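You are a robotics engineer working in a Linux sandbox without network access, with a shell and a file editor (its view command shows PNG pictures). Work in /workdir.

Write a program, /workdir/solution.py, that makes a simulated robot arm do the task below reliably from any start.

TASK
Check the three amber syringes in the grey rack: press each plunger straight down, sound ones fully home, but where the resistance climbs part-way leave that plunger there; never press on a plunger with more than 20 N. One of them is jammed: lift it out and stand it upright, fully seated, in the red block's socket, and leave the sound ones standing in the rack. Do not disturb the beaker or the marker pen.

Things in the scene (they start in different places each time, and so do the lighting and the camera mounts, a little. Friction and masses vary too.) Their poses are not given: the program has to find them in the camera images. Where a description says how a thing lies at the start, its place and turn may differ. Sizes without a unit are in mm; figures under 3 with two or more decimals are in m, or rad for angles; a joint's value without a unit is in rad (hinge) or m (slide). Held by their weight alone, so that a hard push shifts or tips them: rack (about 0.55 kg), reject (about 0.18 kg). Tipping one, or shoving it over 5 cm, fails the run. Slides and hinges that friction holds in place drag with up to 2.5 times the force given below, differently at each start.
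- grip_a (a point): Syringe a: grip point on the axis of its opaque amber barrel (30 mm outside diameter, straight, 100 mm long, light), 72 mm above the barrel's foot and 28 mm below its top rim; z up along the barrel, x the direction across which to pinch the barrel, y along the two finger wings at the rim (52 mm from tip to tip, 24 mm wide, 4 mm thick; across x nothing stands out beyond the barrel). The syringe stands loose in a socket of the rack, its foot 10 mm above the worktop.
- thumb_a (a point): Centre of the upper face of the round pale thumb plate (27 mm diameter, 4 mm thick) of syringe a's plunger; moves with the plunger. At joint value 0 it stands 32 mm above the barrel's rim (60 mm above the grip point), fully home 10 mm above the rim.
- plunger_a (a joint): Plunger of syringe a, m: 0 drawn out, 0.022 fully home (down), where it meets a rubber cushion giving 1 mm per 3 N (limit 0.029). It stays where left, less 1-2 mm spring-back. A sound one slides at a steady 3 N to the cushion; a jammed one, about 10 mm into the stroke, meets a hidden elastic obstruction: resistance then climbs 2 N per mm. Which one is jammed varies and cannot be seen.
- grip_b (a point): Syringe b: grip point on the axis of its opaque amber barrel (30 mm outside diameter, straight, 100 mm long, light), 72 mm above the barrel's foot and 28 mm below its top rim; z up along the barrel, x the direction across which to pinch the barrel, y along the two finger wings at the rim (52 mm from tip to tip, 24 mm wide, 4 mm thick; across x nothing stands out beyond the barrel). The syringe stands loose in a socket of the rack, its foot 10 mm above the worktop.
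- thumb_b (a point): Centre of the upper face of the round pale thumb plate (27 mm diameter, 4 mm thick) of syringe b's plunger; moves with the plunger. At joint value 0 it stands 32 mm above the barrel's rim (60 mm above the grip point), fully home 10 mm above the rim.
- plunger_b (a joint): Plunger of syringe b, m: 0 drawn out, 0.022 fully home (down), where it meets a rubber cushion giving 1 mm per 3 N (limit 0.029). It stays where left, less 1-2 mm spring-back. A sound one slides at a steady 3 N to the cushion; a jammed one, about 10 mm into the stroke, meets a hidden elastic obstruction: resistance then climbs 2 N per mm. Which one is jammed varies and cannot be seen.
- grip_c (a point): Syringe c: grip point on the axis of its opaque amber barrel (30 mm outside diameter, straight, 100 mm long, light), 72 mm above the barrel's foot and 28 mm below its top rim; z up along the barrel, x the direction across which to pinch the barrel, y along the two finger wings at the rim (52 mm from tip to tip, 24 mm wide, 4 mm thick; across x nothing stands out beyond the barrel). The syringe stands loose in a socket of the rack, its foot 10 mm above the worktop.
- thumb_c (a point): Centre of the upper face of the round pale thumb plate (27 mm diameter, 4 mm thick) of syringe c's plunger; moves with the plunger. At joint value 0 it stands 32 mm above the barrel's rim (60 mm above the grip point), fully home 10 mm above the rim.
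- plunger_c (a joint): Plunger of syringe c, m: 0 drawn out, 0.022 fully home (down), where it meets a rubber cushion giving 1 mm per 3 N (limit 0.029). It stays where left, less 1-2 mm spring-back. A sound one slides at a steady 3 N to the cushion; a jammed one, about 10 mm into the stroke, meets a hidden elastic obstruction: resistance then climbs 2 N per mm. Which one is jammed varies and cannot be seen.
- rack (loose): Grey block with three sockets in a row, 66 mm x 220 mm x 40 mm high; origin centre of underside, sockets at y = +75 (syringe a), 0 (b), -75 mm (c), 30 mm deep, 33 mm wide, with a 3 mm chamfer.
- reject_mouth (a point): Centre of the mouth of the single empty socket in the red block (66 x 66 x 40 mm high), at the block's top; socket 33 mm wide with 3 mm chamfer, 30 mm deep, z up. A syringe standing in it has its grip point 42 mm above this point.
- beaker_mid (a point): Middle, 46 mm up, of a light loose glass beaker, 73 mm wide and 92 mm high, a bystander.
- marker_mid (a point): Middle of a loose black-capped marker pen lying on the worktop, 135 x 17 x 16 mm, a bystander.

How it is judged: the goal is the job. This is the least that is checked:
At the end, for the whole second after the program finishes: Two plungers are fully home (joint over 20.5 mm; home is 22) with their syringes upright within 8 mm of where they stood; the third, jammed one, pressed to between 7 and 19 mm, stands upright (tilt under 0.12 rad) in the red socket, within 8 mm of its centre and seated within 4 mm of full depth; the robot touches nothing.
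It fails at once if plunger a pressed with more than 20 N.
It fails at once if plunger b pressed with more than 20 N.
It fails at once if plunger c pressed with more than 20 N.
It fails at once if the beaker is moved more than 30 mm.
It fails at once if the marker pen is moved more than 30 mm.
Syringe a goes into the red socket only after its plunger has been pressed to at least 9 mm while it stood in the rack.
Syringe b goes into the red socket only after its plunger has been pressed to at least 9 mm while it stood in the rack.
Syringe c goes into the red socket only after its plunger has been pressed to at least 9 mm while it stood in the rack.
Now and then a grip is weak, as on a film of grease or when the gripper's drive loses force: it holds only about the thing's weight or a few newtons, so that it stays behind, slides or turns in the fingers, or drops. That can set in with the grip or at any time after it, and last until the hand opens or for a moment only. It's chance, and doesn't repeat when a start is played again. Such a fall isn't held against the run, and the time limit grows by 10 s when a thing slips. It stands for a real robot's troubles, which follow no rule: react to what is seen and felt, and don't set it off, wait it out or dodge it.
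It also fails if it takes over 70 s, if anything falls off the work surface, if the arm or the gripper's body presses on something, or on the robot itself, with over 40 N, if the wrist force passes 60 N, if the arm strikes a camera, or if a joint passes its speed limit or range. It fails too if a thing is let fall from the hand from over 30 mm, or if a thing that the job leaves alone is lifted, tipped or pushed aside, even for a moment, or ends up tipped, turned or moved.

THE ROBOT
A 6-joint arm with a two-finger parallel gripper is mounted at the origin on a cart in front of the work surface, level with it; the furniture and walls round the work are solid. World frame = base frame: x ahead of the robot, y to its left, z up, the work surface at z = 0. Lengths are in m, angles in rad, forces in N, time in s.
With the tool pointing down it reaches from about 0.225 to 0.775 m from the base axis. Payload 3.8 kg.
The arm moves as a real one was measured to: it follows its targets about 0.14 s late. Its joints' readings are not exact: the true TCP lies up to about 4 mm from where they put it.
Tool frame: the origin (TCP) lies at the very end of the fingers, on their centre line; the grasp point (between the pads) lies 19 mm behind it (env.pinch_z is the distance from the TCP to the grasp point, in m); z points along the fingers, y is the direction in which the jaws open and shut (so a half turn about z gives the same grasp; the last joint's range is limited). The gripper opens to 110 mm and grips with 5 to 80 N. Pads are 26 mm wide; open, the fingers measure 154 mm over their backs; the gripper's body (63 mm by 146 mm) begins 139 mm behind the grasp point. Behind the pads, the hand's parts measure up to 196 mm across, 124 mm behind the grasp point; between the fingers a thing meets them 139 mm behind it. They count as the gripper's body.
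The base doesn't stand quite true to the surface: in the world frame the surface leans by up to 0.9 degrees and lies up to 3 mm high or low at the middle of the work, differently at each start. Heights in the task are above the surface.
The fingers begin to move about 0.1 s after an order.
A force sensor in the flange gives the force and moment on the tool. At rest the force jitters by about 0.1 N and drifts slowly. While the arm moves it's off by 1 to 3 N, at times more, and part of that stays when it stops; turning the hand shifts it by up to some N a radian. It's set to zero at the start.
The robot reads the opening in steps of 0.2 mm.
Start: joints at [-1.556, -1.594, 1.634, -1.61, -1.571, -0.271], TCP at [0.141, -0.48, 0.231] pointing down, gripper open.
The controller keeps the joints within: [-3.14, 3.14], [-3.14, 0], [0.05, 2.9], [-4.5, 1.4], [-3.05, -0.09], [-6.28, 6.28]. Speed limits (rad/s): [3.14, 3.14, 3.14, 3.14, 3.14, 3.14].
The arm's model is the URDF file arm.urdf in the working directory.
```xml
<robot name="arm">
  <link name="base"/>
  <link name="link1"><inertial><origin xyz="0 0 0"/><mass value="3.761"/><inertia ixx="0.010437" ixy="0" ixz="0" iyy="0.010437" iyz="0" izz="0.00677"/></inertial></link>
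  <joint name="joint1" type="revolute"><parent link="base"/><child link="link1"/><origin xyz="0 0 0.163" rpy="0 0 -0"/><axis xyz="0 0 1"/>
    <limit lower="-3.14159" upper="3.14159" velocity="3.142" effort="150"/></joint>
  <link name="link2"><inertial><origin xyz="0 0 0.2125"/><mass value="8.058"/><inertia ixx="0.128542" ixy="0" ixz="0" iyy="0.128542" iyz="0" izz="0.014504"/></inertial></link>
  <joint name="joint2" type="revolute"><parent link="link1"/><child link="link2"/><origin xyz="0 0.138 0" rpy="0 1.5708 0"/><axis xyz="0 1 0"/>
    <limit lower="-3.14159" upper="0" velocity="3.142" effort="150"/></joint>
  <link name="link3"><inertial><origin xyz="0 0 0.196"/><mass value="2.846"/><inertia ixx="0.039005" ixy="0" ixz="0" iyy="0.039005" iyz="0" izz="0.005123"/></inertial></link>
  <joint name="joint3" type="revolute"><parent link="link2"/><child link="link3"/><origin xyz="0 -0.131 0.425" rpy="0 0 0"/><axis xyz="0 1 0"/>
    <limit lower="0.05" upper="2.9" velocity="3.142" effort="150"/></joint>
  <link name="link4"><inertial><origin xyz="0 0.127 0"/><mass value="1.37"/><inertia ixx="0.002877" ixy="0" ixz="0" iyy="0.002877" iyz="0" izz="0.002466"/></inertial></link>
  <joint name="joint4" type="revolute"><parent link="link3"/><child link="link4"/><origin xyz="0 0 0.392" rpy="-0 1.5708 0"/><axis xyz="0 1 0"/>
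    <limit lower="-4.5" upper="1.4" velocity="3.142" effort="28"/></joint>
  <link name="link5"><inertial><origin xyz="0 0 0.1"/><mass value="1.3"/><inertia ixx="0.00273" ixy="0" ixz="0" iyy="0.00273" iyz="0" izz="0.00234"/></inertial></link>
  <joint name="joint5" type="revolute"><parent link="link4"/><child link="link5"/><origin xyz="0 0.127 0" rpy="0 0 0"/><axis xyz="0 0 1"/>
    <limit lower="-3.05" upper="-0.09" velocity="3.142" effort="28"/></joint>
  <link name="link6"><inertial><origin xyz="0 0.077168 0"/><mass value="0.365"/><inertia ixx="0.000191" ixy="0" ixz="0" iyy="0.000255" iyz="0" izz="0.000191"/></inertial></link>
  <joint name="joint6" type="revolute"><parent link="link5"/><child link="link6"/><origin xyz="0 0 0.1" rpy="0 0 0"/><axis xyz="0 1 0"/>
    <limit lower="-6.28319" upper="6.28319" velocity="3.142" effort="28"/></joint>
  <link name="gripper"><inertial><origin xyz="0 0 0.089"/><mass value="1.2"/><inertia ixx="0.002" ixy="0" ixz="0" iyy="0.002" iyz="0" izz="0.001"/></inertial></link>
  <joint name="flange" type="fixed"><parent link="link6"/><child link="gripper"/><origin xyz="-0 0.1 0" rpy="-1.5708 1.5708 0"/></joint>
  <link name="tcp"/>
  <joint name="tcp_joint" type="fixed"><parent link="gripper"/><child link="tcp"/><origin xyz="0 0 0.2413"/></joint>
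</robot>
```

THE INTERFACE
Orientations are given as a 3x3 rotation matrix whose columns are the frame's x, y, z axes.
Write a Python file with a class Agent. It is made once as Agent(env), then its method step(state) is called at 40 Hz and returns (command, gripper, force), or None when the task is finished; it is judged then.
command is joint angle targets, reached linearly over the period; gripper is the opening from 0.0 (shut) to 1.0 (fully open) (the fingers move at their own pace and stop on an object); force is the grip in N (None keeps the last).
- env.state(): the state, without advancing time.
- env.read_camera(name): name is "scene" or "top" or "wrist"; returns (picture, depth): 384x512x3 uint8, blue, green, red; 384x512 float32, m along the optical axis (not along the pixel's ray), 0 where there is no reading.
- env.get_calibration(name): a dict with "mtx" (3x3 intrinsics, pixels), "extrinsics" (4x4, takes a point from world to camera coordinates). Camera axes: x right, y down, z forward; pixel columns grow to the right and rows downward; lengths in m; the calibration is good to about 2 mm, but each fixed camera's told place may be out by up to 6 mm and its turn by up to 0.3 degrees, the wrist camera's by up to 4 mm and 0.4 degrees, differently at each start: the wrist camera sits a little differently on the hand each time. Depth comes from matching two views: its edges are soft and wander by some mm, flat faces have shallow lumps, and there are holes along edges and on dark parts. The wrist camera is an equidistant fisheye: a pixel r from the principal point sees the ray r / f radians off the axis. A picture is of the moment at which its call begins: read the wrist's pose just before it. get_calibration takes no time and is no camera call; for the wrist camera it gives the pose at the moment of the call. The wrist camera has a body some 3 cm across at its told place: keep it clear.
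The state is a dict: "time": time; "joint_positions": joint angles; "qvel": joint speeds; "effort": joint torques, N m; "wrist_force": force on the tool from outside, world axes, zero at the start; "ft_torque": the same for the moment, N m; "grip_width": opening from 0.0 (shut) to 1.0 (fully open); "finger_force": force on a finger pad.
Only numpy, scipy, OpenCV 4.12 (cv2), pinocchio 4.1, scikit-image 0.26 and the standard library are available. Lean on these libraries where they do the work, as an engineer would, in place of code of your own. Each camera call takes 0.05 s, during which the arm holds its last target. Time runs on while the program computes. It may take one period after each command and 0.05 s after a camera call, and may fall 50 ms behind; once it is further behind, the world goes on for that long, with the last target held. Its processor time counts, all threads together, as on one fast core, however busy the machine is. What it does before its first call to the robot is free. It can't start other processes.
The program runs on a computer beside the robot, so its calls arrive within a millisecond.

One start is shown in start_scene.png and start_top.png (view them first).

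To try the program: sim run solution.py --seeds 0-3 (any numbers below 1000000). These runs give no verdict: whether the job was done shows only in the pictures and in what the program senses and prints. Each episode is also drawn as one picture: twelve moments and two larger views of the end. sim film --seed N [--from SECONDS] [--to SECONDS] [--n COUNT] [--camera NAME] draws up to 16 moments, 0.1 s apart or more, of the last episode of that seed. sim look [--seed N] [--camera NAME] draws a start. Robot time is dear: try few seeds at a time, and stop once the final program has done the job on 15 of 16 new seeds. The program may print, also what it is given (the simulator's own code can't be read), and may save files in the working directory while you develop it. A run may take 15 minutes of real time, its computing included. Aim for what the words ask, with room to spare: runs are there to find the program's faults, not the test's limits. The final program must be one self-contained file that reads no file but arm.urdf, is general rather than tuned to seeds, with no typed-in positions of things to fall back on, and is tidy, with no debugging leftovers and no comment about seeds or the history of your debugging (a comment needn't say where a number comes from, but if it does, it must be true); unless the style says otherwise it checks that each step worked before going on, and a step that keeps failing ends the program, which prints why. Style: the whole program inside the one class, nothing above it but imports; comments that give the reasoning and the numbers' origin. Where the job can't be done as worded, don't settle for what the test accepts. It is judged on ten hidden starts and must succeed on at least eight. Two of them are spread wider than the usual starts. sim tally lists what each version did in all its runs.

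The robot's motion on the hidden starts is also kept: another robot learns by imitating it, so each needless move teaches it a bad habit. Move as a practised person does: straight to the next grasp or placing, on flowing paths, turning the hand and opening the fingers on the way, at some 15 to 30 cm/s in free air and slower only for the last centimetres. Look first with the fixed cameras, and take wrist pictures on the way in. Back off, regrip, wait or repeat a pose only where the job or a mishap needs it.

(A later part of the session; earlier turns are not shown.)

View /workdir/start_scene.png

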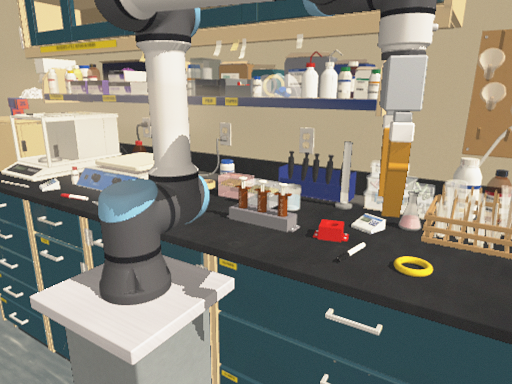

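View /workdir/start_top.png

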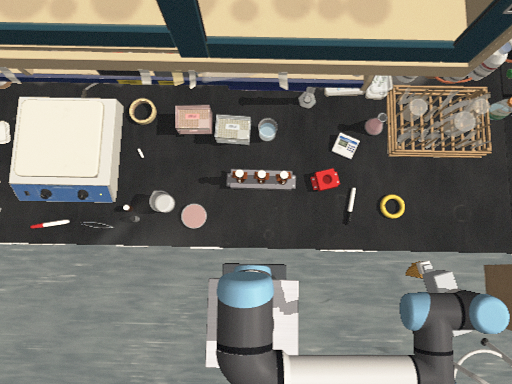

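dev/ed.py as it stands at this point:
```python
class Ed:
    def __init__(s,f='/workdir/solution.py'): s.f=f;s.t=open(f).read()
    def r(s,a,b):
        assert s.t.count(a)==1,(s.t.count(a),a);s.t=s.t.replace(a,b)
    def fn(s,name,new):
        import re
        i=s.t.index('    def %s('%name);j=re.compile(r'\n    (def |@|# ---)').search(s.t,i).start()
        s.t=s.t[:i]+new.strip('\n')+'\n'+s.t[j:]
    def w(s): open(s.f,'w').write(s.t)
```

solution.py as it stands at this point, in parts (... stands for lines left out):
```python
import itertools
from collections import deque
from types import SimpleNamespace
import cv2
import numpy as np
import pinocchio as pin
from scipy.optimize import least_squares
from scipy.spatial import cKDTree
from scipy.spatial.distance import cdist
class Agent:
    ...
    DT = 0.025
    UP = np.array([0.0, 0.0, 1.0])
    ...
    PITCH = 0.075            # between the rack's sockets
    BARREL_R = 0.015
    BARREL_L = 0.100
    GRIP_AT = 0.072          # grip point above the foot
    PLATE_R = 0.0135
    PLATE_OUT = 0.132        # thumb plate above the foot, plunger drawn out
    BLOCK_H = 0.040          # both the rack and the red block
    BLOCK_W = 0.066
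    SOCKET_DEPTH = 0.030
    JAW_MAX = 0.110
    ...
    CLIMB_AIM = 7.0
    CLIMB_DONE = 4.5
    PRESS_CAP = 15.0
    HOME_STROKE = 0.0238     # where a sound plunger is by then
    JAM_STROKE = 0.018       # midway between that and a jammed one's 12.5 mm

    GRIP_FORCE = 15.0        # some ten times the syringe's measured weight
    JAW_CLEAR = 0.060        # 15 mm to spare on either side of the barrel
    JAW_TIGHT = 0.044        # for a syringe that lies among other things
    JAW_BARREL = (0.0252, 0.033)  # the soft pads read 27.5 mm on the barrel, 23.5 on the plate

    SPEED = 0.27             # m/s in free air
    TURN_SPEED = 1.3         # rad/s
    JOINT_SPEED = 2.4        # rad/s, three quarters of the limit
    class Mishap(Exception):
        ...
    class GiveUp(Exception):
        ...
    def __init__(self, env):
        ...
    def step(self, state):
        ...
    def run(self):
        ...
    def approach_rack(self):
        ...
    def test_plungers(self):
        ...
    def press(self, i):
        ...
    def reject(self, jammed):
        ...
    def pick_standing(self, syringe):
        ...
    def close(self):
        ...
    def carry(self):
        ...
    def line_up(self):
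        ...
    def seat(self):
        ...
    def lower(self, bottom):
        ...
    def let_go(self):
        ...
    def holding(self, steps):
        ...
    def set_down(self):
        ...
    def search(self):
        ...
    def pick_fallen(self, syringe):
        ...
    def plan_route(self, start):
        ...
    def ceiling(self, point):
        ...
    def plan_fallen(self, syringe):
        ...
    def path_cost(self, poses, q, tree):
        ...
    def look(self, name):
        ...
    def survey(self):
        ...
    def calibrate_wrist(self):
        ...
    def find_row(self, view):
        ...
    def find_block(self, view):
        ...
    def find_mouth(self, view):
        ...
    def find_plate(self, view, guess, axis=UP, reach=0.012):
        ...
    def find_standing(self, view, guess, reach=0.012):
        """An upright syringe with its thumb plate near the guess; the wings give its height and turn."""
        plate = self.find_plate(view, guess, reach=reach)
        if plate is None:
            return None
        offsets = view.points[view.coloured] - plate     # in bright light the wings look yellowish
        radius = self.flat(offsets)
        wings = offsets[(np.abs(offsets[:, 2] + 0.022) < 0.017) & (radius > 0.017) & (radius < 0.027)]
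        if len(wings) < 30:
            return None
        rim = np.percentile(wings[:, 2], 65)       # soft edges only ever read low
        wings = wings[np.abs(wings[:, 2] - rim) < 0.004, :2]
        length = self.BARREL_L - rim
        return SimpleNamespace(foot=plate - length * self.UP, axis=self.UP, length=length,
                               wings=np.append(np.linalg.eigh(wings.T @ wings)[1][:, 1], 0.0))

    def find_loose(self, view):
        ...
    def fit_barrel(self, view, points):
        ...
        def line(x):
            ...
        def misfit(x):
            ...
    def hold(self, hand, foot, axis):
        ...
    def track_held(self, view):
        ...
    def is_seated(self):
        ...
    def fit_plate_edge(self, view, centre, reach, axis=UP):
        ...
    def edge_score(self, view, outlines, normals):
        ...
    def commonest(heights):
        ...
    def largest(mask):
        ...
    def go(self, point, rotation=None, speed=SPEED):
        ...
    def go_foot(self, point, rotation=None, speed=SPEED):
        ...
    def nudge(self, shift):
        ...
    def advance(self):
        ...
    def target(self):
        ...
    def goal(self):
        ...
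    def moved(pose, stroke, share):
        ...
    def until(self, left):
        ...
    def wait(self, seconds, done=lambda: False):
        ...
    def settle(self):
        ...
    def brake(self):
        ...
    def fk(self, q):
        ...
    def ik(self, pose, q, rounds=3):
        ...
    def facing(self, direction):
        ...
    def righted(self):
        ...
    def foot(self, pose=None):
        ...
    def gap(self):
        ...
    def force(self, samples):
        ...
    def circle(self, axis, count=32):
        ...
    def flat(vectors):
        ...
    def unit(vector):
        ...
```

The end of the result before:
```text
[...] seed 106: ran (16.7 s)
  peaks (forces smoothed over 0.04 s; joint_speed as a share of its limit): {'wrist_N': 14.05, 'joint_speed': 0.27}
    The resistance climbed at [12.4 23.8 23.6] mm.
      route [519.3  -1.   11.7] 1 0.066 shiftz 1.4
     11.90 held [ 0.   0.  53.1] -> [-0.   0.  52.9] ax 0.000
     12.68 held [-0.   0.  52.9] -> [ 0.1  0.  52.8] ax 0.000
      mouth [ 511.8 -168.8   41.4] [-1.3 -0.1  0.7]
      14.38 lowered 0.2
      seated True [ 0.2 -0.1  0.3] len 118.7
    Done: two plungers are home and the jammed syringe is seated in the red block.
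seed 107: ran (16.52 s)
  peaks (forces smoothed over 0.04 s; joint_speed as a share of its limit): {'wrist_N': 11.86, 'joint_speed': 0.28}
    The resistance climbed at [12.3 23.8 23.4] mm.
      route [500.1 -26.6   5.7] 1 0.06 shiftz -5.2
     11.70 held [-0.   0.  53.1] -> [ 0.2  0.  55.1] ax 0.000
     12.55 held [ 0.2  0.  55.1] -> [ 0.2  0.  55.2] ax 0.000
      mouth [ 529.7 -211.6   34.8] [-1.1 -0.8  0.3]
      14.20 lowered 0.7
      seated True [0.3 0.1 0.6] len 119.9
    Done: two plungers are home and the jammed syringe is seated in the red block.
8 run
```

```bash
cd /workdir/dev; python3 - <<'E'
from ed import Ed
e=Ed()
e.r("JAW_CLEAR = 0.060        # 15 mm","JAW_CLEAR = 0.054        # 12 mm")
e.r("(radius > 0.017) & (radius < 0.027)","(radius > 0.017) & (radius < 0.026)")
e.w()
E
cd ..; sed -n 1,470p solution.py
```

```bash
cd /workdir; sed -n '470,860p' solution.py; awk 'length>118' solution.py
```

```text
import itertools
from collections import deque
from types import SimpleNamespace

import cv2
import numpy as np
import pinocchio as pin
from scipy.optimize import least_squares
from scipy.spatial import cKDTree
from scipy.spatial.distance import cdist


class Agent:
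    """Tests three syringes by feel and stands the jammed one in the red block.

    The top camera gives the layout to about a centimetre, and wrist pictures
    taken on the way in refine it. The shut fingertips press each plunger until
    the resistance climbs; how far it went by then tells sound from jammed.

    The job is a generator that yields once per control period. All poses are
    in the bench frame: the world frame levelled to the measured worktop.
    """

    DT = 0.025
    UP = np.array([0.0, 0.0, 1.0])

    # Sizes from the task description, m.
    PITCH = 0.075            # between the rack's sockets
    BARREL_R = 0.015
    BARREL_L = 0.100
    GRIP_AT = 0.072          # grip point above the foot
    PLATE_R = 0.0135
    PLATE_OUT = 0.132        # thumb plate above the foot, plunger drawn out
    BLOCK_H = 0.040          # both the rack and the red block
    BLOCK_W = 0.066
    SOCKET_DEPTH = 0.030
    JAW_MAX = 0.110

    # Sliding takes up to 2.5 x 3 N, so aiming 7 N above it peaks near 15 N. A
    # climb of 4.5 N is 1.5 mm into the cushion, which makes up for the
    # spring-back, or just over 2 mm into the obstruction.
    CLIMB_AIM = 7.0
    CLIMB_DONE = 4.5
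    PRESS_CAP = 15.0
    HOME_STROKE = 0.0238     # where a sound plunger is by then
    JAM_STROKE = 0.018       # midway between that and a jammed one's 12.5 mm

    GRIP_FORCE = 15.0        # some ten times the syringe's measured weight
    JAW_CLEAR = 0.054        # 12 mm to spare on either side of the barrel
    JAW_TIGHT = 0.044        # for a syringe that lies among other things
    JAW_BARREL = (0.0252, 0.033)  # the soft pads read 27.5 mm on the barrel, 23.5 on the plate

    SPEED = 0.27             # m/s in free air
    TURN_SPEED = 1.3         # rad/s
    JOINT_SPEED = 2.4        # rad/s, three quarters of the limit

    class Mishap(Exception):
        """A step went wrong in a way that another try can put right."""

    class GiveUp(Exception):
        """The job cannot go on."""

    def __init__(self, env):
        cv2.setNumThreads(1)
        self.env = env
        self.model = pin.buildModelFromUrdf("arm.urdf")
        self.data = self.model.createData()
        self.tcp = self.model.getFrameId("tcp")
        self.bench = pin.SE3.Identity()
        self.mount_error = np.zeros(3)     # of the wrist camera, in the tool frame
        self.floor = 0.0                   # worktop height as the arm finds it
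        self.rays = {}
        self.strokes = []
        self.clock_rate = 1.0
        self.forces = deque(maxlen=8)
        self.jaw = self.JAW_MAX
        self.held = None
        self.q = None
        self.script = self.run()

    def step(self, state):
        self.state = state
        self.forces.append(np.array(state["wrist_force"]))
        self.hand = self.fk(state["joint_positions"])
        if self.q is None:
            self.q = np.array(state["joint_positions"])
            self.origin = self.hand.copy()
        try:
            next(self.script)
        except StopIteration:
            return None
        self.advance()
        dq = self.ik(self.target(), self.q) - self.q
        self.q = self.q + dq / max(1.0, np.abs(dq).max() / (self.JOINT_SPEED * self.DT))
        return self.q, self.jaw / self.JAW_MAX, self.GRIP_FORCE

    # ------------------------------------------------------------------ the job

    def run(self):
        try:
            self.survey()
            yield from self.approach_rack()
            jammed = yield from self.test_plungers()
            yield from self.reject(jammed)
            print("Done: two plungers are home and the jammed syringe is seated in the red block.")
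        except self.GiveUp as why:
            print(f"Stopped: {why}.")
            yield from self.brake()

    def approach_rack(self):
        """Fly to the nearest syringe, sighting it between the open fingers."""
        first = self.plates[0]
        height = min(first[2] + 0.055, max(self.ceiling(first) - 0.005, first[2] + 0.02))
        self.go([*first[:2], height], self.facing(self.plates[2] - first))
        while self.strokes and self.flat(self.hand.translation - first) > 0.055:
            yield
        for _ in range(3):
            view = self.look("wrist")
            seen = [self.find_standing(view, p - 0.003 * self.UP, reach=0.018) for p in self.plates[:2]]
            if seen[0]:
                break
            yield from self.wait(0.2)
        else:
            raise self.GiveUp("the wrist camera does not find the first syringe")
        # Plungers may start a few mm in; self.plates keeps their drawn-out places.
        # The top camera's error is nearly the same shift for all that it saw.
        seen = {i: s.foot + self.PLATE_OUT * self.UP for i, s in enumerate(seen) if s}
        shift = np.mean([plate - self.plates[i] for i, plate in seen.items()], axis=0)
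        self.plates = [seen.get(i, plate + shift) for i, plate in enumerate(self.plates)]
        self.mouth = self.mouth + shift
        self.clutter[self.clutter[:, 2] < 0.3] += shift
        self.floor = shift[2]
        self.jaw = 0.0
        if height < self.plates[0][2] + 0.04:      # too low to shut on the way down
            yield from self.wait(0.4, lambda: self.gap() < 0.06)

    def test_plungers(self):
        """Press all three in a row and return the index of the jammed one."""
        ends = np.zeros(3)
        doubtful = range(3)
        for _ in range(3):
            for i in doubtful:
                ends[i] = yield from self.press(i)
            # The rack is level, so the deepest press marks home for all three,
            # provided that the camera agrees it is about that deep.
            strokes = self.HOME_STROKE - (ends - ends.min())
            home_seen = self.plates[ends.argmin()][2] - ends.min() > self.JAM_STROKE
            print(f"The resistance climbed at {np.round(strokes * 1e3, 1)} mm.")
            doubtful = np.flatnonzero(strokes < self.HOME_STROKE - 0.002) if home_seen else range(3)
            if len(doubtful) == 1 and 0.0095 < strokes.min() < self.JAM_STROKE:
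                self.length = self.PLATE_OUT - strokes.min()       # foot to thumb plate
                return int(doubtful[0])
        raise self.GiveUp("the strokes do not show two sound plungers and one jammed")

    def press(self, i):
        """Push plunger i until its resistance climbs; return the fingertips' height there."""
        plate = self.plates[i]
        if self.flat(self.goal().translation - plate) > 0.03:
            self.go(plate + 0.012 * self.UP)
            yield from self.until(0.22)
        self.go(plate + 0.004 * self.UP, speed=0.13)
        yield from self.until(0.1)

        free = deque([self.force(8)[2]], maxlen=12)
        sliding = []
        while True:
            z, fz = self.hand.translation[2], self.force(2)[2]
            load = fz - np.median(free)
            # The pad reads exactly zero in free air, so it times the touch best.
            if not sliding and self.state["finger_force"] < 0.5 and load < 5.0:
                free.append(fz)
                climb = 0.0
            else:
                # Learn this plunger's friction over the first 4 mm, well short of any obstruction.
                if len(sliding) < 11:
                    sliding.append(load)
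                friction = np.clip(np.median(sliding), 3.0, 8.0)
                climb = load - friction if len(sliding) > 4 else 0.0
                if climb > self.CLIMB_DONE or load > self.PRESS_CAP:
                    break
            if z < plate[2] - 0.031:
                raise self.GiveUp("the fingertips went past home without meeting a plunger's cushion")
            # The arm follows late, so the target may lead it only by what would
            # bring the climb to its aim on the cushion: 2.4 N/mm, from 3 N/mm in
            # series with the arm's measured 12 N/mm.
            lead = (self.CLIMB_AIM - climb) / 2400 + max(load, 0.0) / 12000
            room = self.goal().translation[2] - (z - lead) if sliding else np.inf
            self.nudge(-self.UP * np.clip(room, 0.001 * self.DT, 0.018 * self.DT))
            yield
        print(f"Plunger {i + 1}: slid at {friction:.1f} N, left at {load:.1f} N.")
        self.go(plate + 0.012 * self.UP)
        yield from self.until(0.17)
        return z

    def reject(self, jammed):
        """Move the jammed syringe to the red block, from wherever a slip leaves it."""
        self.sound = [p for i, p in enumerate(self.plates) if i != jammed]
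        self.berth = self.plates[jammed] - self.PLATE_OUT * self.UP
        self.clutter = self.clutter[(self.flat(self.clutter - self.berth) > 0.042)
                                    | (self.clutter[:, 2] < self.floor + self.BLOCK_H + 0.005)]
        syringe = SimpleNamespace(foot=self.berth, axis=self.UP, wings=self.goal().rotation[:, 0])
        for _ in range(5):
            try:
                if syringe.axis[2] > 0.9:
                    yield from self.pick_standing(syringe)
                    yield from self.carry()
                else:
                    yield from self.pick_fallen(syringe)
                yield from self.seat()
                yield from self.let_go()
                if self.is_seated():
                    return
                print("The syringe is not seen seated; looking for it.")
            except self.Mishap as why:
                print(f"Mishap at {self.state['time']:.1f} s: {why}.")
                yield from self.brake()
                syringe = yield from self.set_down()
                if syringe is not None:
                    continue
            syringe = yield from self.search()
            if syringe.axis[2] > 0.9 and self.is_seated():
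                return
        raise self.GiveUp("the jammed syringe is not seated after five tries")

    def pick_standing(self, syringe):
        """Come down astride the barrel, squaring up to the wings on the way."""
        plate = syringe.foot + self.length * self.UP
        grip = (self.GRIP_AT - self.env.pinch_z) * self.UP
        here = self.goal().translation
        if self.flat(here - plate) > 0.01:
            if here[2] < plate[2] + 0.01:
                self.go([*here[:2], plate[2] + 0.015])
                yield from self.until(0.1)
            self.go([*plate[:2], self.goal().translation[2]], self.facing(syringe.wings))
        while self.state["finger_force"] > 0.5 and self.strokes:   # still on the last plunger
            yield
        self.jaw = self.JAW_CLEAR
        yield from self.until(0.25)
        yield from self.wait(0.5, lambda: self.gap() > 0.02)
        self.go(syringe.foot + grip, speed=0.18)
        yield from self.wait(1.5, lambda: self.hand.translation[2] < plate[2] + 0.005)
        syringe = self.find_standing(self.look("wrist"), plate)
        if syringe is None:
            raise self.Mishap("the syringe is not between the fingers")
        if syringe.length < self.PLATE_OUT - self.JAM_STROKE:
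            raise self.GiveUp("the syringe under the hand has its plunger home, so the rack must have moved")
        self.length = syringe.length
        if self.flat(syringe.foot - self.berth) < 0.01:
            self.berth = syringe.foot
        self.go(syringe.foot + grip, self.facing(syringe.wings))
        yield from self.until(0.1)
        yield from self.close()
        self.hold(self.hand, syringe.foot, self.UP)

    def close(self):
        """Shut at 8 cm/s: at their own pace the fingers knock the rack with some 9 N."""
        while self.jaw > 0.022:
            self.jaw -= 0.08 * self.DT
            yield
        yield from self.wait(0.2, lambda: self.gap() < 0.03)
        self.jaw = 0.0
        yield from self.wait(0.3, lambda: self.state["finger_force"] > 0.8 * self.GRIP_FORCE)
        if not self.JAW_BARREL[0] < self.gap() < self.JAW_BARREL[1]:
            self.held = None
            raise self.Mishap(f"the fingers shut to {self.gap() * 1e3:.0f} mm, which is not the barrel")

    def carry(self):
        """Draw the syringe straight up, then sweep it to just above the red socket."""
        start = self.foot(self.goal())
        route, height = self.plan_route(start)
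        # High enough that a syringe which slid back into its socket would be below the fingertips.
        lift = min(self.berth[2] + self.length + 0.012, self.ceiling(start)) - self.held.foot[2]
        lift = max(lift, height, start[2] + 0.025)
        self.go_foot([*start[:2], lift], speed=0.22)
        # See that it comes along before moving sideways, which would drag the rack.
        yield from self.holding(self.wait(1.0, lambda: self.foot()[2] > start[2] + 0.02))
        if self.track_held(self.look("wrist")) > 0.004:
            raise self.Mishap("the syringe stays behind")
        yield from self.holding(self.until(0.2))

        # The fingers hide the block unless the camera's side leads, to within 0.6 rad.
        back = ([start] + route)[-2] - self.mouth
        rotation = self.goal().rotation
        off = np.arctan2(np.cross(rotation[:, 0], back)[2], rotation[:2, 0] @ back[:2])
        turn = pin.exp3(self.UP * (off - np.clip(off, -0.6, 0.6)))
        for point in route[:-1]:
            ramp = self.go_foot([*point[:2], max(height, min(lift, self.ceiling(point) - self.held.foot[2]))])
            yield from self.holding(self.until(ramp))
        self.go_foot([*self.mouth[:2], height], turn @ rotation)
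        yield from self.holding(self.wait(4.0, lambda: self.flat(self.foot() - self.mouth) < 0.085))
        yield from self.line_up()

    def line_up(self):
        """Measure socket and syringe in one picture, so that the camera's error cancels."""
        for _ in range(4):
            view = self.look("wrist")
            slip = self.track_held(view)
            mouth = self.find_mouth(view)
            height = max(self.foot(self.goal())[2], self.mouth[2] + 0.014)
            if mouth is None:
                # Stand off so that the block is in plain view on the camera's side.
                aside = self.mouth + 0.02 * self.UP + 0.07 * self.goal().rotation[:, 0]
                self.go_foot([*aside[:2], max(height, aside[2])])
            else:
                self.mouth = mouth
                self.go_foot([*mouth[:2], height], self.righted())
                if slip < 0.012:
                    yield from self.holding(self.until(0.2))
                    return
                print("The syringe has slipped in the fingers; measuring it again.")
            yield from self.holding(self.settle())
        raise self.Mishap("the wrist camera cannot line the syringe up with the red block")

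    def seat(self):
        """Lower the foot into the socket until the bottom is felt."""
        for _ in range(6):
            if self.foot(self.goal())[2] > self.mouth[2] + 0.005:
                self.go_foot(self.mouth + 0.005 * self.UP, speed=0.15)
                yield from self.holding(self.until(0.1))
            bottom = self.mouth[2] - self.SOCKET_DEPTH
            rest = self.force(8)
            yield from self.holding(self.lower(bottom))
            if self.foot()[2] < bottom + 0.004:
                return
            # Stopped early: either the syringe has slid down in the fingers, or it has caught.
            push = np.zeros(3)
            for _ in self.settle():
                felt = self.force(1) - rest
                push += felt * [1, 1, 0] * max(felt[2], 0.0)
                yield
            self.track_held(self.look("wrist"))
            if self.foot()[2] < bottom + 0.008:
                return
            print("The barrel caught on the socket's edge.")
            if self.foot()[2] < self.mouth[2] - 0.002:
                # The chamfer pushes toward the middle; give way by most of the 1.5 mm play.
                self.go(self.goal().translation + 0.0012 * self.unit(push) + 0.001 * self.UP)
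                yield from self.holding(self.until(0.1))
            else:
                self.go_foot([*self.foot()[:2], self.mouth[2] + 0.02])
                yield from self.holding(self.settle())
                yield from self.line_up()
        raise self.Mishap("the foot does not enter the socket")

    def lower(self, bottom):
        """Sink until the foot bears on something, slowing for the expected bottom."""
        rest = self.force(8)
        speed = 0.0
        while self.force(2)[2] - rest[2] < 3.5:
            left = self.foot(self.goal())[2] - bottom
            if left < -0.005:      # a weak grip slides rather than bears
                return
            speed = min(speed + 0.3 * self.DT, np.clip(5.0 * left, 0.012, 0.04))
            self.nudge(-self.UP * speed * self.DT)
            yield
        # Take back the lead that the arm has yet to follow.
        self.go(self.goal().translation + self.UP * (self.hand.translation - self.goal().translation))

    def let_go(self):
        """Open, and draw back along the fingers until they are clear of the syringe."""
        self.jaw = max(self.jaw, self.JAW_CLEAR)
        yield from self.wait(0.6, lambda: self.gap() > 0.036)
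        pose = self.goal()
        for distance in np.arange(0.085, 0.0, -0.01):   # less under a low cupboard
            point = pose.translation - distance * pose.rotation[:, 2]
            if point[2] < self.ceiling(point):
                break
        self.go(point)
        yield from self.settle()

    # ------------------------------------------------------------ after a slip

    def holding(self, steps):
        """Run steps while watching that the barrel stays in the fingers and snags nothing."""
        rest = self.force(8)
        for _ in steps:
            yield
            if self.gap() < self.JAW_BARREL[0]:
                if self.flat(self.foot() - self.berth) < 0.04:
                    self.jaw = self.JAW_MAX    # its foot is back on the rack: holding on would drag that
                raise self.Mishap("the barrel slid out of the fingers")
            if self.flat(self.force(3) - rest) > 12.0:
                raise self.Mishap("the syringe snagged")

    def set_down(self):
        """Free the hand without dropping anything; return the syringe if it is still in reach."""
        if self.jaw == 0.0 and self.gap() > 0.02 and self.held is not None:
            self.track_held(self.look("wrist"))
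            foot = self.foot()
            racked = self.flat(foot - self.berth) < 0.006
            bottom = self.berth[2] if racked else self.floor
            if foot[2] > bottom + 0.004:
                yield from self.lower(bottom)
            if racked:
                self.jaw = self.JAW_CLEAR
                yield from self.wait(0.6, lambda: self.gap() > 0.045)
                return SimpleNamespace(foot=self.berth, axis=self.UP, wings=self.hand.rotation[:, 0])
        if self.hand.translation[2] < self.floor + 0.13 or self.gap() > 0.02 and self.jaw == 0.0:
            yield from self.let_go()
        return None

    def search(self):
        """Find the loose syringe and measure it from above once it is at rest."""
        self.jaw = self.JAW_MAX
        yield from self.wait(0.5, lambda: self.gap() > 0.09)
        last = None
        for _ in range(10):
            syringe = self.find_loose(self.look("wrist"))
            if syringe and last and np.linalg.norm(syringe.foot - last.foot) < 0.003:
                return syringe
            last = syringe
            rough = syringe or self.find_loose(self.look("top")) or self.find_loose(self.look("scene"))
            if rough:
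                # Halfway between the fingers and the camera nothing hides it.
                spot = rough.foot + 0.06 * rough.axis + 0.04 * self.facing(self.hand.rotation[:, 0])[:, 0]
                spot[2] = self.floor + 0.17
                while spot[2] > self.ceiling(spot):
                    spot[0] -= 0.01
                if syringe is None or self.flat(spot - self.hand.translation) > 0.09:
                    self.go([*self.goal().translation[:2], min(spot[2], self.ceiling(self.hand.translation))])
                    yield from self.until(0.15)
                    self.go(spot, self.facing(self.hand.rotation[:, 0]))
                    last = None
            yield from self.settle()
        raise self.GiveUp("the syringe is lost from sight")

    def pick_fallen(self, syringe):
        """Take a lying syringe with a slanted hand and swing it upright over the block."""
        plan = self.plan_fallen(syringe)
        self.jaw = self.JAW_TIGHT
        self.go([*self.goal().translation[:2], max(self.goal().translation[2], plan.above.translation[2])])
        yield from self.until(0.15)
        self.go(plan.above.translation, plan.above.rotation)
        yield from self.until(0.25)
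        self.go(plan.near.translation)
        yield from self.until(0.2)
        # The arm's error changes with the hand's slant, so measure again in this pose.
        again = self.find_loose(self.look("wrist"))
        shift = np.zeros(3)
        if again and again.axis @ syringe.axis > 0.98:
            shift = again.foot - syringe.foot + 0.05 * (again.axis - syringe.axis)
            shift -= syringe.axis * (shift @ syringe.axis)
        self.go(plan.grasp.translation + shift, speed=0.06)
        rest = self.force(8)
        yield from self.wait(2.0, lambda: not self.strokes or self.force(2)[2] - rest[2] > 8.0)
        if self.strokes:           # the fingertips met something: stop just short of it
            self.origin, self.strokes = self.target(), []
            self.go(self.hand.translation + 0.001 * self.UP)
        yield from self.close()
        self.hold(self.hand, syringe.foot + shift, syringe.axis)
        self.go(plan.lifted.translation)
        yield from self.holding(self.until(0.3))
        self.go(plan.over.translation, plan.over.rotation)
        yield from self.holding(self.until(0.3))
        self.go_foot(self.mouth + 0.03 * self.UP, speed=0.15)
        yield from self.holding(self.until(0.25))      # from lower down the block's top is seen edge-on
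        yield from self.line_up()

    # ----------------------------------------------------------------- planning

    def plan_route(self, start):
        """Shortest way for the foot, over the other syringes or round them: (points, height)."""
        row = self.unit((self.plates[2] - self.plates[0]) * [1, 1, 0])
        side = 0.08 * np.cross(self.UP, row)
        routes = [[self.mouth]]
        last = min(self.sound, key=lambda p: self.flat(p - self.mouth))
        along = row * ((last - start) @ row)
        for out in (side, -side):
            corner = start + out + 0.03 * self.unit(along)
            routes += [[corner, self.mouth], [corner, start + out + along, self.mouth]]
```

```text
            routes += [[corner, self.mouth], [corner, start + out + along, self.mouth]]
        low = self.clutter[self.clutter[:, 2] < 0.3]
        low = low[low[:, 2] > self.floor + self.BLOCK_H + 0.01]
        best = None
        for route in routes:
            top, length = self.floor + self.BLOCK_H, 0.0
            for a, b in zip([start] + route, route):
                leg = (b - a) * [1, 1, 0]
                share = np.clip(((low - a) * leg).sum(axis=1) / max(leg @ leg, 1e-9), 0, 1)
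                # The barrel's radius and 2 cm for rounded corners and the camera's error.
                passed = self.flat(low - a - share[:, None] * leg) < self.BARREL_R + 0.02
                top = low[passed, 2].max(initial=top)
                length += self.flat(leg)
            headroom = min(self.ceiling(p) for p in [start] + route) - self.held.foot[2]
            height = np.clip(headroom, top + 0.014, top + 0.025)
            cost = length + 2 * height + 0.01 * len(route) + 50 * max(0.0, height - headroom)
            if best is None or cost < best[0]:
                best = cost, route, height
        return best[1:]

    def ceiling(self, point):
        """Highest TCP at this place with the hand down, given the shelves and cupboards."""
        high = self.clutter[self.clutter[:, 2] > 0.32]
        distance = self.flat(high - point)
        # Radius and height above the TCP, with a little to spare, of the wrist and the gripper's body.
        return min(high[distance < radius, 2].min(initial=np.inf) - height
                   for radius, height in ((0.06, 0.41), (0.088, 0.245)))

    def plan_fallen(self, syringe):
        """Choose the hand's slant at the pick-up and its bearing at the block.

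        The fingers point toward the foot at 45 to 70 degrees to the barrel, so
        the hand is above the bench both before and after the swing. They cross
        it 45 mm below the rim, clear of the wings. The camera is on the foot's
        side, from where it will see the socket. A roll about the barrel leans
        the hand away from anything tall beside it.
        """
        tree = cKDTree(self.clutter)
        level = self.unit(np.cross(syringe.axis, self.UP))
        cross_at = syringe.foot + 0.055 * syringe.axis
        swing = pin.Quaternion.FromTwoVectors(syringe.axis, self.UP).matrix()
        safe = self.floor + 0.19       # the foot swings past the racked syringes
        best = None
        for slant, roll in itertools.product(np.radians([45, 57, 70]), np.radians([0, -10, 10, -20, 20])):
            across = pin.exp3(roll * syringe.axis) @ level
            fingers = -np.cos(slant) * syringe.axis - np.sin(slant) * np.cross(across, syringe.axis)
            rotation = np.column_stack([np.cross(across, fingers), across, fingers])
            # As deep as keeps the lowest corner of the 26 mm pads 2 mm off the bench.
            spare = cross_at[2] - syringe.floor - 0.002 - np.abs(rotation[2, :2]) @ [0.013, self.JAW_TIGHT / 2]
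            if spare < 0.0:        # the tips would not reach the barrel's widest part
                continue
            grasp = pin.SE3(rotation, cross_at + fingers * min(spare / -fingers[2], self.env.pinch_z))
            near = pin.SE3(rotation, grasp.translation - 0.045 * fingers)
            above = pin.SE3(rotation, np.array([*near.translation[:2], safe - 0.03]))
            lifted = pin.SE3(rotation, np.array([*grasp.translation[:2], safe]))
            cost_in, q = self.path_cost([self.goal(), above, near, grasp, lifted], self.q, tree)
            cost_in += 4 * slant + 3 * abs(roll)
            if cost_in >= (best.cost if best else np.inf):
                continue
            for bearing in np.radians(np.arange(-180, 180, 30)):
                upright = pin.exp3(bearing * self.UP) @ swing @ rotation
                seated = pin.SE3(upright, self.mouth - self.SOCKET_DEPTH * self.UP
                                 - upright @ grasp.actInv(syringe.foot))
                over = pin.SE3(upright, np.array([*seated.translation[:2], safe]))
                cost = cost_in + self.path_cost([lifted, over, seated], q, tree)[0]
                if cost < (best.cost if best else np.inf):
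                    best = SimpleNamespace(cost=cost, above=above, near=near, grasp=grasp,
                                           lifted=lifted, over=over)
        if best is None:
            raise self.GiveUp("the fallen syringe lies where the hand cannot safely take it")
        return best

    def path_cost(self, poses, q, tree):
        """Joint travel plus a penalty for passing close to things; also the final joints."""
        # Balls (x, y, z, radius) in the tool frame: fingers, their carriers, body, camera, wrist.
        half = ((0.028, -0.02, 0.006), (0.032, -0.045, 0.013), (0.037, -0.07, 0.016),
                (0.041, -0.1, 0.02), (0.044, -0.135, 0.024), (0.04, -0.19, 0.048))
        balls = np.array([(0, s * y, z, r) for s in (-1, 1) for y, z, r in half]
                         + [(-0.066, 0, -0.22, 0.025), (0, 0, -0.27, 0.045), (0, 0, -0.35, 0.055)])
        radii = np.append(balls[:, 3], [0.06, 0.06, 0.05])
        travel, gaps = 0.0, np.full(len(radii), 0.03)
        for a, b in zip(poses, poses[1:]):
            turn = pin.log3(b.rotation @ a.rotation.T)
            count = 2 + int(np.linalg.norm(turn) / 0.3 + np.linalg.norm(b.translation - a.translation) / 0.1)
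            for s in np.arange(1, count + 1) / count:
                pose = pin.SE3(pin.exp3(s * turn) @ a.rotation, (1 - s) * a.translation + s * b.translation)
                previous, q = q, self.ik(pose, q, 5)
                jump = np.abs(q - previous).max()
                margin = np.minimum(q - self.model.lowerPositionLimit, self.model.upperPositionLimit - q)
                if jump > 0.9 or margin.min() < 0.12 or not self.fk(q).isApprox(pose, 1e-3):
                    return np.inf, q
                travel += jump
                base, shoulder, elbow, wrist1, wrist2 = (
                    self.bench.actInv(self.data.oMi[j].translation) for j in range(1, 6))
                centres = np.vstack([balls[:, :3] @ pose.rotation.T + pose.translation,
                                     wrist2, wrist1, (wrist1 + elbow) / 2])
                # The arm's own column and upper arm, 7 cm in radius, and its forearm, 4.5 cm.
                column = np.vstack([np.linspace(base * [1, 1, 0], base, 3),
                                    np.linspace(shoulder, elbow + shoulder - base, 7)])
                forearm = np.linspace(elbow, wrist1, 7)
                room = np.minimum(tree.query(centres, distance_upper_bound=0.1)[0], centres[:, 2] - self.floor)
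                room[:-1] = np.minimum(room[:-1], cdist(centres[:-1], column).min(axis=1) - 0.07)
                room[:-5] = np.minimum(room[:-5], cdist(centres[:-5], forearm).min(axis=1) - 0.045)
                gaps = np.minimum(gaps, room - radii)
                if gaps.min() < 0.0:
                    return np.inf, q
        return travel + 2 * ((1 - gaps / 0.03) ** 2).sum(), q

    # ------------------------------------------------------------------- seeing

    def look(self, name):
        """Take a picture, with every pixel's point in the bench frame (NaN without depth)."""
        hand = self.fk(self.env.state()["joint_positions"])
        calibration = self.env.get_calibration(name)
        picture, depth = self.env.read_camera(name)
        mtx = np.array(calibration["mtx"])
        if name not in self.rays:
            v, u = np.indices(depth.shape)
            x, y = (u - mtx[0, 2]) / mtx[0, 0], (v - mtx[1, 2]) / mtx[1, 1]
            if name == "wrist":
                angle = np.maximum(np.hypot(x, y), 1e-9)
                x, y = np.array([x, y]) * (np.tan(angle) / angle)
            self.rays[name] = np.dstack([x, y, np.ones_like(x)]).astype(np.float32)
        pose = self.bench.inverse().homogeneous @ np.linalg.inv(calibration["extrinsics"])
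        if name == "wrist":
            pose[:3, 3] -= hand.rotation @ self.mount_error
        depth = np.where(depth > 0, depth, np.float32("nan"))
        hue, saturation, value = cv2.split(cv2.cvtColor(picture, cv2.COLOR_BGR2HSV))
        # Measured hues, in OpenCV's 0 to 180: block 0, barrels 9, fingers 17.
        return SimpleNamespace(
            name=name, picture=picture.astype(np.float32), mtx=mtx, pose=pose, hand=hand,
            points=cv2.transform(self.rays[name] * depth[..., None], pose[:3]),
            red=((hue < 7) | (hue > 172)) & (saturation > 70) & (value > 50),
            amber=(hue >= 4) & (hue < 14) & (saturation > 95) & (value > 30),
            coloured=saturation >= 85,
            pale=(saturation < 85) & (value > 90))

    def survey(self):
        """Before moving: level the bench frame, find the work, and check the wrist camera."""
        top = self.look("top")
        points = top.points[::4, ::4].reshape(-1, 3)
        points = points[(points[:, 0] > 0.225) & (self.flat(points) < 0.85)]
        plane = np.zeros(3)
        for band in (0.025, 0.01, 0.005):
            on = points[np.abs(points[:, :2] @ plane[:2] + plane[2] - points[:, 2]) < band]
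            plane = np.linalg.lstsq(np.c_[on[:, :2], np.ones(len(on))], on[:, 2], rcond=None)[0]
        lean = pin.Quaternion.FromTwoVectors(self.UP, np.array([-plane[0], -plane[1], 1.0]))
        self.bench = pin.SE3(lean.matrix(), plane[2] * self.UP)
        self.hand = self.fk(self.q)
        self.origin = self.hand.copy()

        for _ in range(4):
            top = self.look("top")
            self.plates, self.mouth = self.find_row(top), self.find_block(top)
            if self.plates is not None and self.mouth is not None:
                break
        else:
            raise self.GiveUp("the top camera does not find the three syringes and the red block")

        # Whatever stands on or over the bench, thinned to one point per 8 mm cell.
        # The arm is still behind x = 0.26. Points on depth edges hang in mid-air.
        scene = self.look("scene").points
        steep = cv2.morphologyEx(np.nan_to_num(scene[..., 0], nan=9.0), cv2.MORPH_GRADIENT, np.ones((3, 3)))
        points = np.vstack([top.points[top.points[..., 2] < 0.3], scene[(steep < 0.03) & (scene[..., 2] > 0.3)]])
        points = points[(points[:, 2] > 0.012) & (points[:, 0] > 0.28) & (self.flat(points) < 1.0)]
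        cells = (np.floor(points / 0.008).astype(np.int64) * [1, 1000, 1000000]).sum(axis=1)
        self.clutter = points[np.unique(cells, return_index=True)[1]].astype(float)
        self.calibrate_wrist()

    def calibrate_wrist(self):
        """Find the camera's shift on the hand from three flat faces of the open fingers.

        Their inner faces are symmetric about y = 0. Averaged over many mountings,
        their near sides lie at x = -11.3 mm and their shoulders at z = -122.7 mm.
        """
        view = self.look("wrist")
        x, y, z = cv2.split(cv2.transform(view.points, view.hand.inverse().homogeneous[:3]))
        tips = (z > -0.055) & (z < -0.02)
        faces = [x[tips & (np.abs(x + 0.0113) < 0.007) & (np.abs(np.abs(y) - 0.064) < 0.004)],
                 y[tips & (np.abs(x) < 0.006) & (np.abs(y - 0.055) < 0.007)],
                 y[tips & (np.abs(x) < 0.006) & (np.abs(y + 0.055) < 0.007)],
                 z[(np.abs(z + 0.1227) < 0.007) & (np.abs(np.abs(y) - 0.061) < 0.003) & (x > -0.007)]]
        if min(map(len, faces)) < 20:
            raise self.GiveUp("the wrist camera does not see the open fingers")
        side, left, right, shoulder = map(np.median, faces)
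        self.mount_error = np.array([side + 0.0113, (left + right) / 2, shoulder + 0.1227])

    def find_row(self, view):
        """Three high pale spots beside amber, 75 mm apart in a line, the camera's end first."""
        height = self.BLOCK_H - self.SOCKET_DEPTH + self.PLATE_OUT
        z = view.points[..., 2]
        z = np.where(np.isnan(z), cv2.dilate(np.nan_to_num(z), np.ones((5, 5))), z)
        near_amber = cv2.dilate(view.amber.astype(np.uint8), np.ones((11, 11))) > 0
        mask = view.pale & near_amber & (z > height - 0.04) & (z < height + 0.03)
        mask = cv2.morphologyEx(mask.astype(np.uint8), cv2.MORPH_OPEN, np.ones((3, 3)))
        _, _, stats, centres = cv2.connectedComponentsWithStats(mask)
        spots = []
        for area, (u, v) in zip(stats[1:, cv2.CC_STAT_AREA], centres[1:]):
            ray = view.pose[:3, :3] @ self.rays[view.name][round(v), round(u)]
            spot = view.pose[:3, 3] + ray * (height - view.pose[2, 3]) / ray[2]
            if 15 < area < 160 and 0.225 < self.flat(spot) < 0.8:   # a plate covers some 55 pixels
                spots.append(self.fit_plate_edge(view, spot, 0.007))
        best, least = None, 0.02
        for a, b, c in itertools.permutations(spots, 3):
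            misfit = abs(self.flat(c - a) - 2 * self.PITCH) + self.flat((a + c) / 2 - b)
            if misfit < least and (c - a) @ self.hand.rotation[:, 0] > 0:
                best, least = [a, b, c], misfit
        return best

    def find_block(self, view):
        """Rough socket mouth: the middle of the largest red patch at the block's height."""
        patch = self.largest(view.red & (np.abs(view.points[..., 2] - self.BLOCK_H) < 0.015)
                             & (self.flat(view.points) < 0.8))
        if patch.sum() < 80:       # the whole face covers some 300 pixels
            return None
        return np.array([*cv2.minAreaRect(view.points[patch][:, :2].copy())[0], self.BLOCK_H])

    def find_mouth(self, view):
        """Socket mouth from a wrist picture, or None unless all four sides of the block's top show.

        The square is taken from the depth, since motion can smear the colour edges by 3 mm.
        """
        z = view.points[..., 2]
        near = view.red & (self.flat(view.points - self.mouth) < 0.09) & (np.abs(z - self.mouth[2]) < 0.012)
        if near.sum() < 300:
            return None
        height = self.commonest(z[near])
        face = view.points[self.largest(near & (np.abs(z - height) < 0.0025))]
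        centre, size, _ = cv2.minAreaRect(face[:, :2].copy())
        if min(size) < self.BLOCK_W - 0.004 or max(size) > self.BLOCK_W + 0.008:
            return None
        return np.append(centre, height)

    def find_plate(self, view, guess, axis=UP, reach=0.012):
        """Centre of the thumb plate within 3 cm of the guess, and within reach of it along the axis."""
        offsets = view.points[view.pale] - guess.astype(np.float32)
        offsets = offsets[(offsets ** 2).sum(axis=1) < (reach + 0.03) ** 2]
        along = offsets @ axis
        keep = (np.abs(along) < reach) & (np.linalg.norm(offsets - np.outer(along, axis), axis=1) < 0.03)
        if keep.sum() < 150:       # from above the rack a plate covers some 500 pixels
            return None
        face = offsets[keep & (np.abs(along - self.commonest(along[keep])) < 0.003)]
        if len(face) < 120:
            return None
        # The middle of its area: the points themselves crowd toward the camera.
        face = face[np.linalg.norm(face - np.median(face, axis=0), axis=1) < self.PLATE_R + 0.004]
        plane = self.circle(axis, 4)[:2]
        area = cv2.moments(cv2.convexHull((face @ plane.T).astype(np.float32)))
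        if area["m00"] < 0.5 * np.pi * self.PLATE_R ** 2:
            return None
        centre = guess + np.array([area["m10"], area["m01"]]) / area["m00"] @ plane + axis * np.median(face @ axis)
        # Shadows and blur can mislead the colour edges, so they may only trim this.
        return self.fit_plate_edge(view, centre, 0.001, axis)

    def find_standing(self, view, guess, reach=0.012):
        """An upright syringe with its thumb plate near the guess; the wings give its height and turn."""
        plate = self.find_plate(view, guess, reach=reach)
        if plate is None:
            return None
        offsets = view.points[view.coloured] - plate     # in bright light the wings look yellowish
        radius = self.flat(offsets)
        wings = offsets[(np.abs(offsets[:, 2] + 0.022) < 0.017) & (radius > 0.017) & (radius < 0.026)]
        if len(wings) < 30:
            return None
        rim = np.percentile(wings[:, 2], 65)       # soft edges only ever read low
        wings = wings[np.abs(wings[:, 2] - rim) < 0.004, :2]
        length = self.BARREL_L - rim
        return SimpleNamespace(foot=plate - length * self.UP, axis=self.UP, length=length,
                               wings=np.append(np.linalg.eigh(wings.T @ wings)[1][:, 1], 0.0))

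    def find_loose(self, view):
        """The jammed syringe, standing or lying, as the amber that is not in the rack's other sockets."""
        z = view.points[..., 2] - self.floor
        mask = view.amber & (z > 0.008) & (z < 0.15) & (view.points[..., 0] > 0.225)
        points = view.points[mask]
        keep = (self.flat(points) < 0.8) & (self.flat(points - view.hand.translation) < 0.35)
        for plate in self.sound:
            keep &= (self.flat(points - plate) > 0.033) | (points[:, 2] < self.floor + 0.035)
        mask[mask] = keep
        points = view.points[self.largest(mask)].astype(float)
        if len(points) < (300 if view.name == "wrist" else 40):
            return None
        if view.name != "wrist":   # only good enough to aim the wrist camera
            return SimpleNamespace(foot=np.median(points, axis=0), axis=self.UP)
        rim = np.percentile(points[:, 2], 90)
        if rim > self.floor + 0.09:
            guess = np.array([*points[points[:, 2] > rim - 0.005, :2].mean(axis=0), rim])
            standing = self.find_standing(view, guess + (self.length - self.BARREL_L) * self.UP)
            if standing:
                return standing if standing.length > self.PLATE_OUT - self.JAM_STROKE else None
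        middle, axis, span = self.fit_barrel(view, points)
        if abs(span - self.BARREL_L) > 0.02:
            return None
        # The head is the end with the wings on it and the pale plunger beyond it.
        votes = 0.0
        for colour, ends, radii in ((view.amber, (0.04, 0.055), (0.02, 0.03)),
                                    (view.pale, (0.053, 0.072), (0.0, 0.014))):
            offsets = view.points[colour] - middle
            along, radius = (offsets * axis).sum(axis=1), np.linalg.norm(np.cross(offsets, axis), axis=1)
            votes += np.sign(along[(np.abs(along) > ends[0]) & (np.abs(along) < ends[1])
                                   & (radius > radii[0]) & (radius < radii[1])]).sum()
        axis = axis if votes > 0 else -axis
        around = z[(np.abs(z) < 0.008) & (self.flat(view.points - middle) < 0.1)]
        return SimpleNamespace(foot=middle - axis * self.BARREL_L / 2, axis=axis, wings=view.hand.rotation[:, 0],
                               floor=self.floor + (np.median(around) if len(around) else 0.0))

    def fit_barrel(self, view, points):
        """Fit a 30 mm cylinder to points on its side: (middle, axis of either sign, length seen)."""
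        points = points[::1 + len(points) // 600]
        mean = points.mean(axis=0)
        frame = np.linalg.eigh(np.cov(points.T))[1]
        start = mean + 0.011 * self.unit(mean - view.pose[:3, 3])

        def line(x):
            return start + frame[:, :2] @ x[:2], self.unit(frame[:, 2] + frame[:, :2] @ x[2:])

        def misfit(x):
            point, axis = line(x)
            return np.linalg.norm(np.cross(points - point, axis), axis=1) - self.BARREL_R

        point, axis = line(least_squares(misfit, np.zeros(4), loss="cauchy", f_scale=0.001,
                                         x_scale=[0.003, 0.003, 0.1, 0.1], max_nfev=25).x)
        low, high = np.percentile((points - point) @ axis, [1, 99])
        return point + axis * (low + high) / 2, axis, high - low

    def hold(self, hand, foot, axis):
        """Note the syringe's pose in the tool frame; the jaws centre it in their own plane."""
        self.held = SimpleNamespace(foot=hand.actInv(foot) * [1, 0, 1],
                                    axis=self.unit(hand.rotation.T @ axis * [1, 0, 1]))

    def track_held(self, view):
        """Update the pose in the fingers from a picture; return how far the foot has shifted."""
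        hand, before = view.hand, self.held.foot
        foot, axis = hand.act(before), hand.rotation @ self.held.axis
        if self.held.axis[0] > 0.35:
            # Held at a slant, the barrel shows its side to the camera.
            points = view.points[view.amber].astype(float)
            points = points[(np.abs((points - foot) @ hand.rotation[:, 1]) < 0.011)
                            & (np.linalg.norm(points - foot - 0.04 * axis, axis=1) < 0.06)]
            if len(points) < 200:
                return np.inf
            middle, seen, span = self.fit_barrel(view, points)
            axis = seen * np.sign(seen @ axis)
            foot = middle - axis * span / 2
        else:
            # End on, the thumb plate gives the head's place and its slope gives the swing.
            plate = self.find_plate(view, foot + (self.length - 0.025) * axis, axis, reach=0.045)
            if plate is None:
                return np.inf
            offsets = view.points[view.pale] - plate
            face = offsets[np.linalg.norm(offsets, axis=1) < 0.0105]     # inside the soft edge
            normal = np.linalg.eigh(np.cov(face.T))[1][:, 0] if len(face) > 50 else axis
            normal = normal * np.sign(normal @ axis)
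            if abs((normal - axis) @ hand.rotation[:, 0]) > 0.028:       # the slope scatters by 0.01 rad
                axis = normal
                refit = self.find_plate(view, plate, axis)
                plate = plate if refit is None else refit
            foot = plate - self.length * axis
        self.hold(hand, foot, axis)
        return np.linalg.norm(self.held.foot - before)

    def is_seated(self):
        """Is the thumb plate over the socket, at the height that means full depth?"""
        expected = self.mouth + (self.length - self.SOCKET_DEPTH) * self.UP
        plate = self.find_plate(self.look("wrist"), expected)
        return plate is not None and self.flat(plate - expected) < 0.012 and plate[2] - expected[2] < 0.0035

    def fit_plate_edge(self, view, centre, reach, axis=UP):
        """Slide a thumb plate's outline across its axis, coarsely and then finely, onto the colour edges."""
        ring = self.circle(axis)
        # On the camera's side the silhouette is the plate's lower edge, 4 mm down.
        near = ring @ (view.pose[:3, 3] - centre) > self.PLATE_R
        outline = self.PLATE_R * ring - 0.004 * np.outer(near, axis)
        grid = np.stack(np.meshgrid(*[np.linspace(-1, 1, 9)] * 2), axis=-1).reshape(-1, 2)
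        grid = grid @ self.circle(axis, 4)[:2]
        for scale in (reach, reach / 4):
            trials = centre + scale * grid
            centre = trials[self.edge_score(view, trials[:, None] + outline, ring).argmax()]
        return centre

    def edge_score(self, view, outlines, normals):
        """Mean colour step across each outline; the root keeps shadow edges from dominating."""
        pixel = np.linalg.norm(outlines - view.pose[:3, 3], axis=-1, keepdims=True) / view.mtx[0, 0]
        sides = []
        for sign in (-1, 1):
            local = (outlines + sign * pixel * normals - view.pose[:3, 3]) @ view.pose[:3, :3]
            xy = local[..., :2] / local[..., 2:]
            if view.name == "wrist":
                radius = np.maximum(np.linalg.norm(xy, axis=-1, keepdims=True), 1e-9)
                xy = xy * np.arctan(radius) / radius
            uv = (xy * np.diag(view.mtx)[:2] + view.mtx[:2, 2]).astype(np.float32)
```

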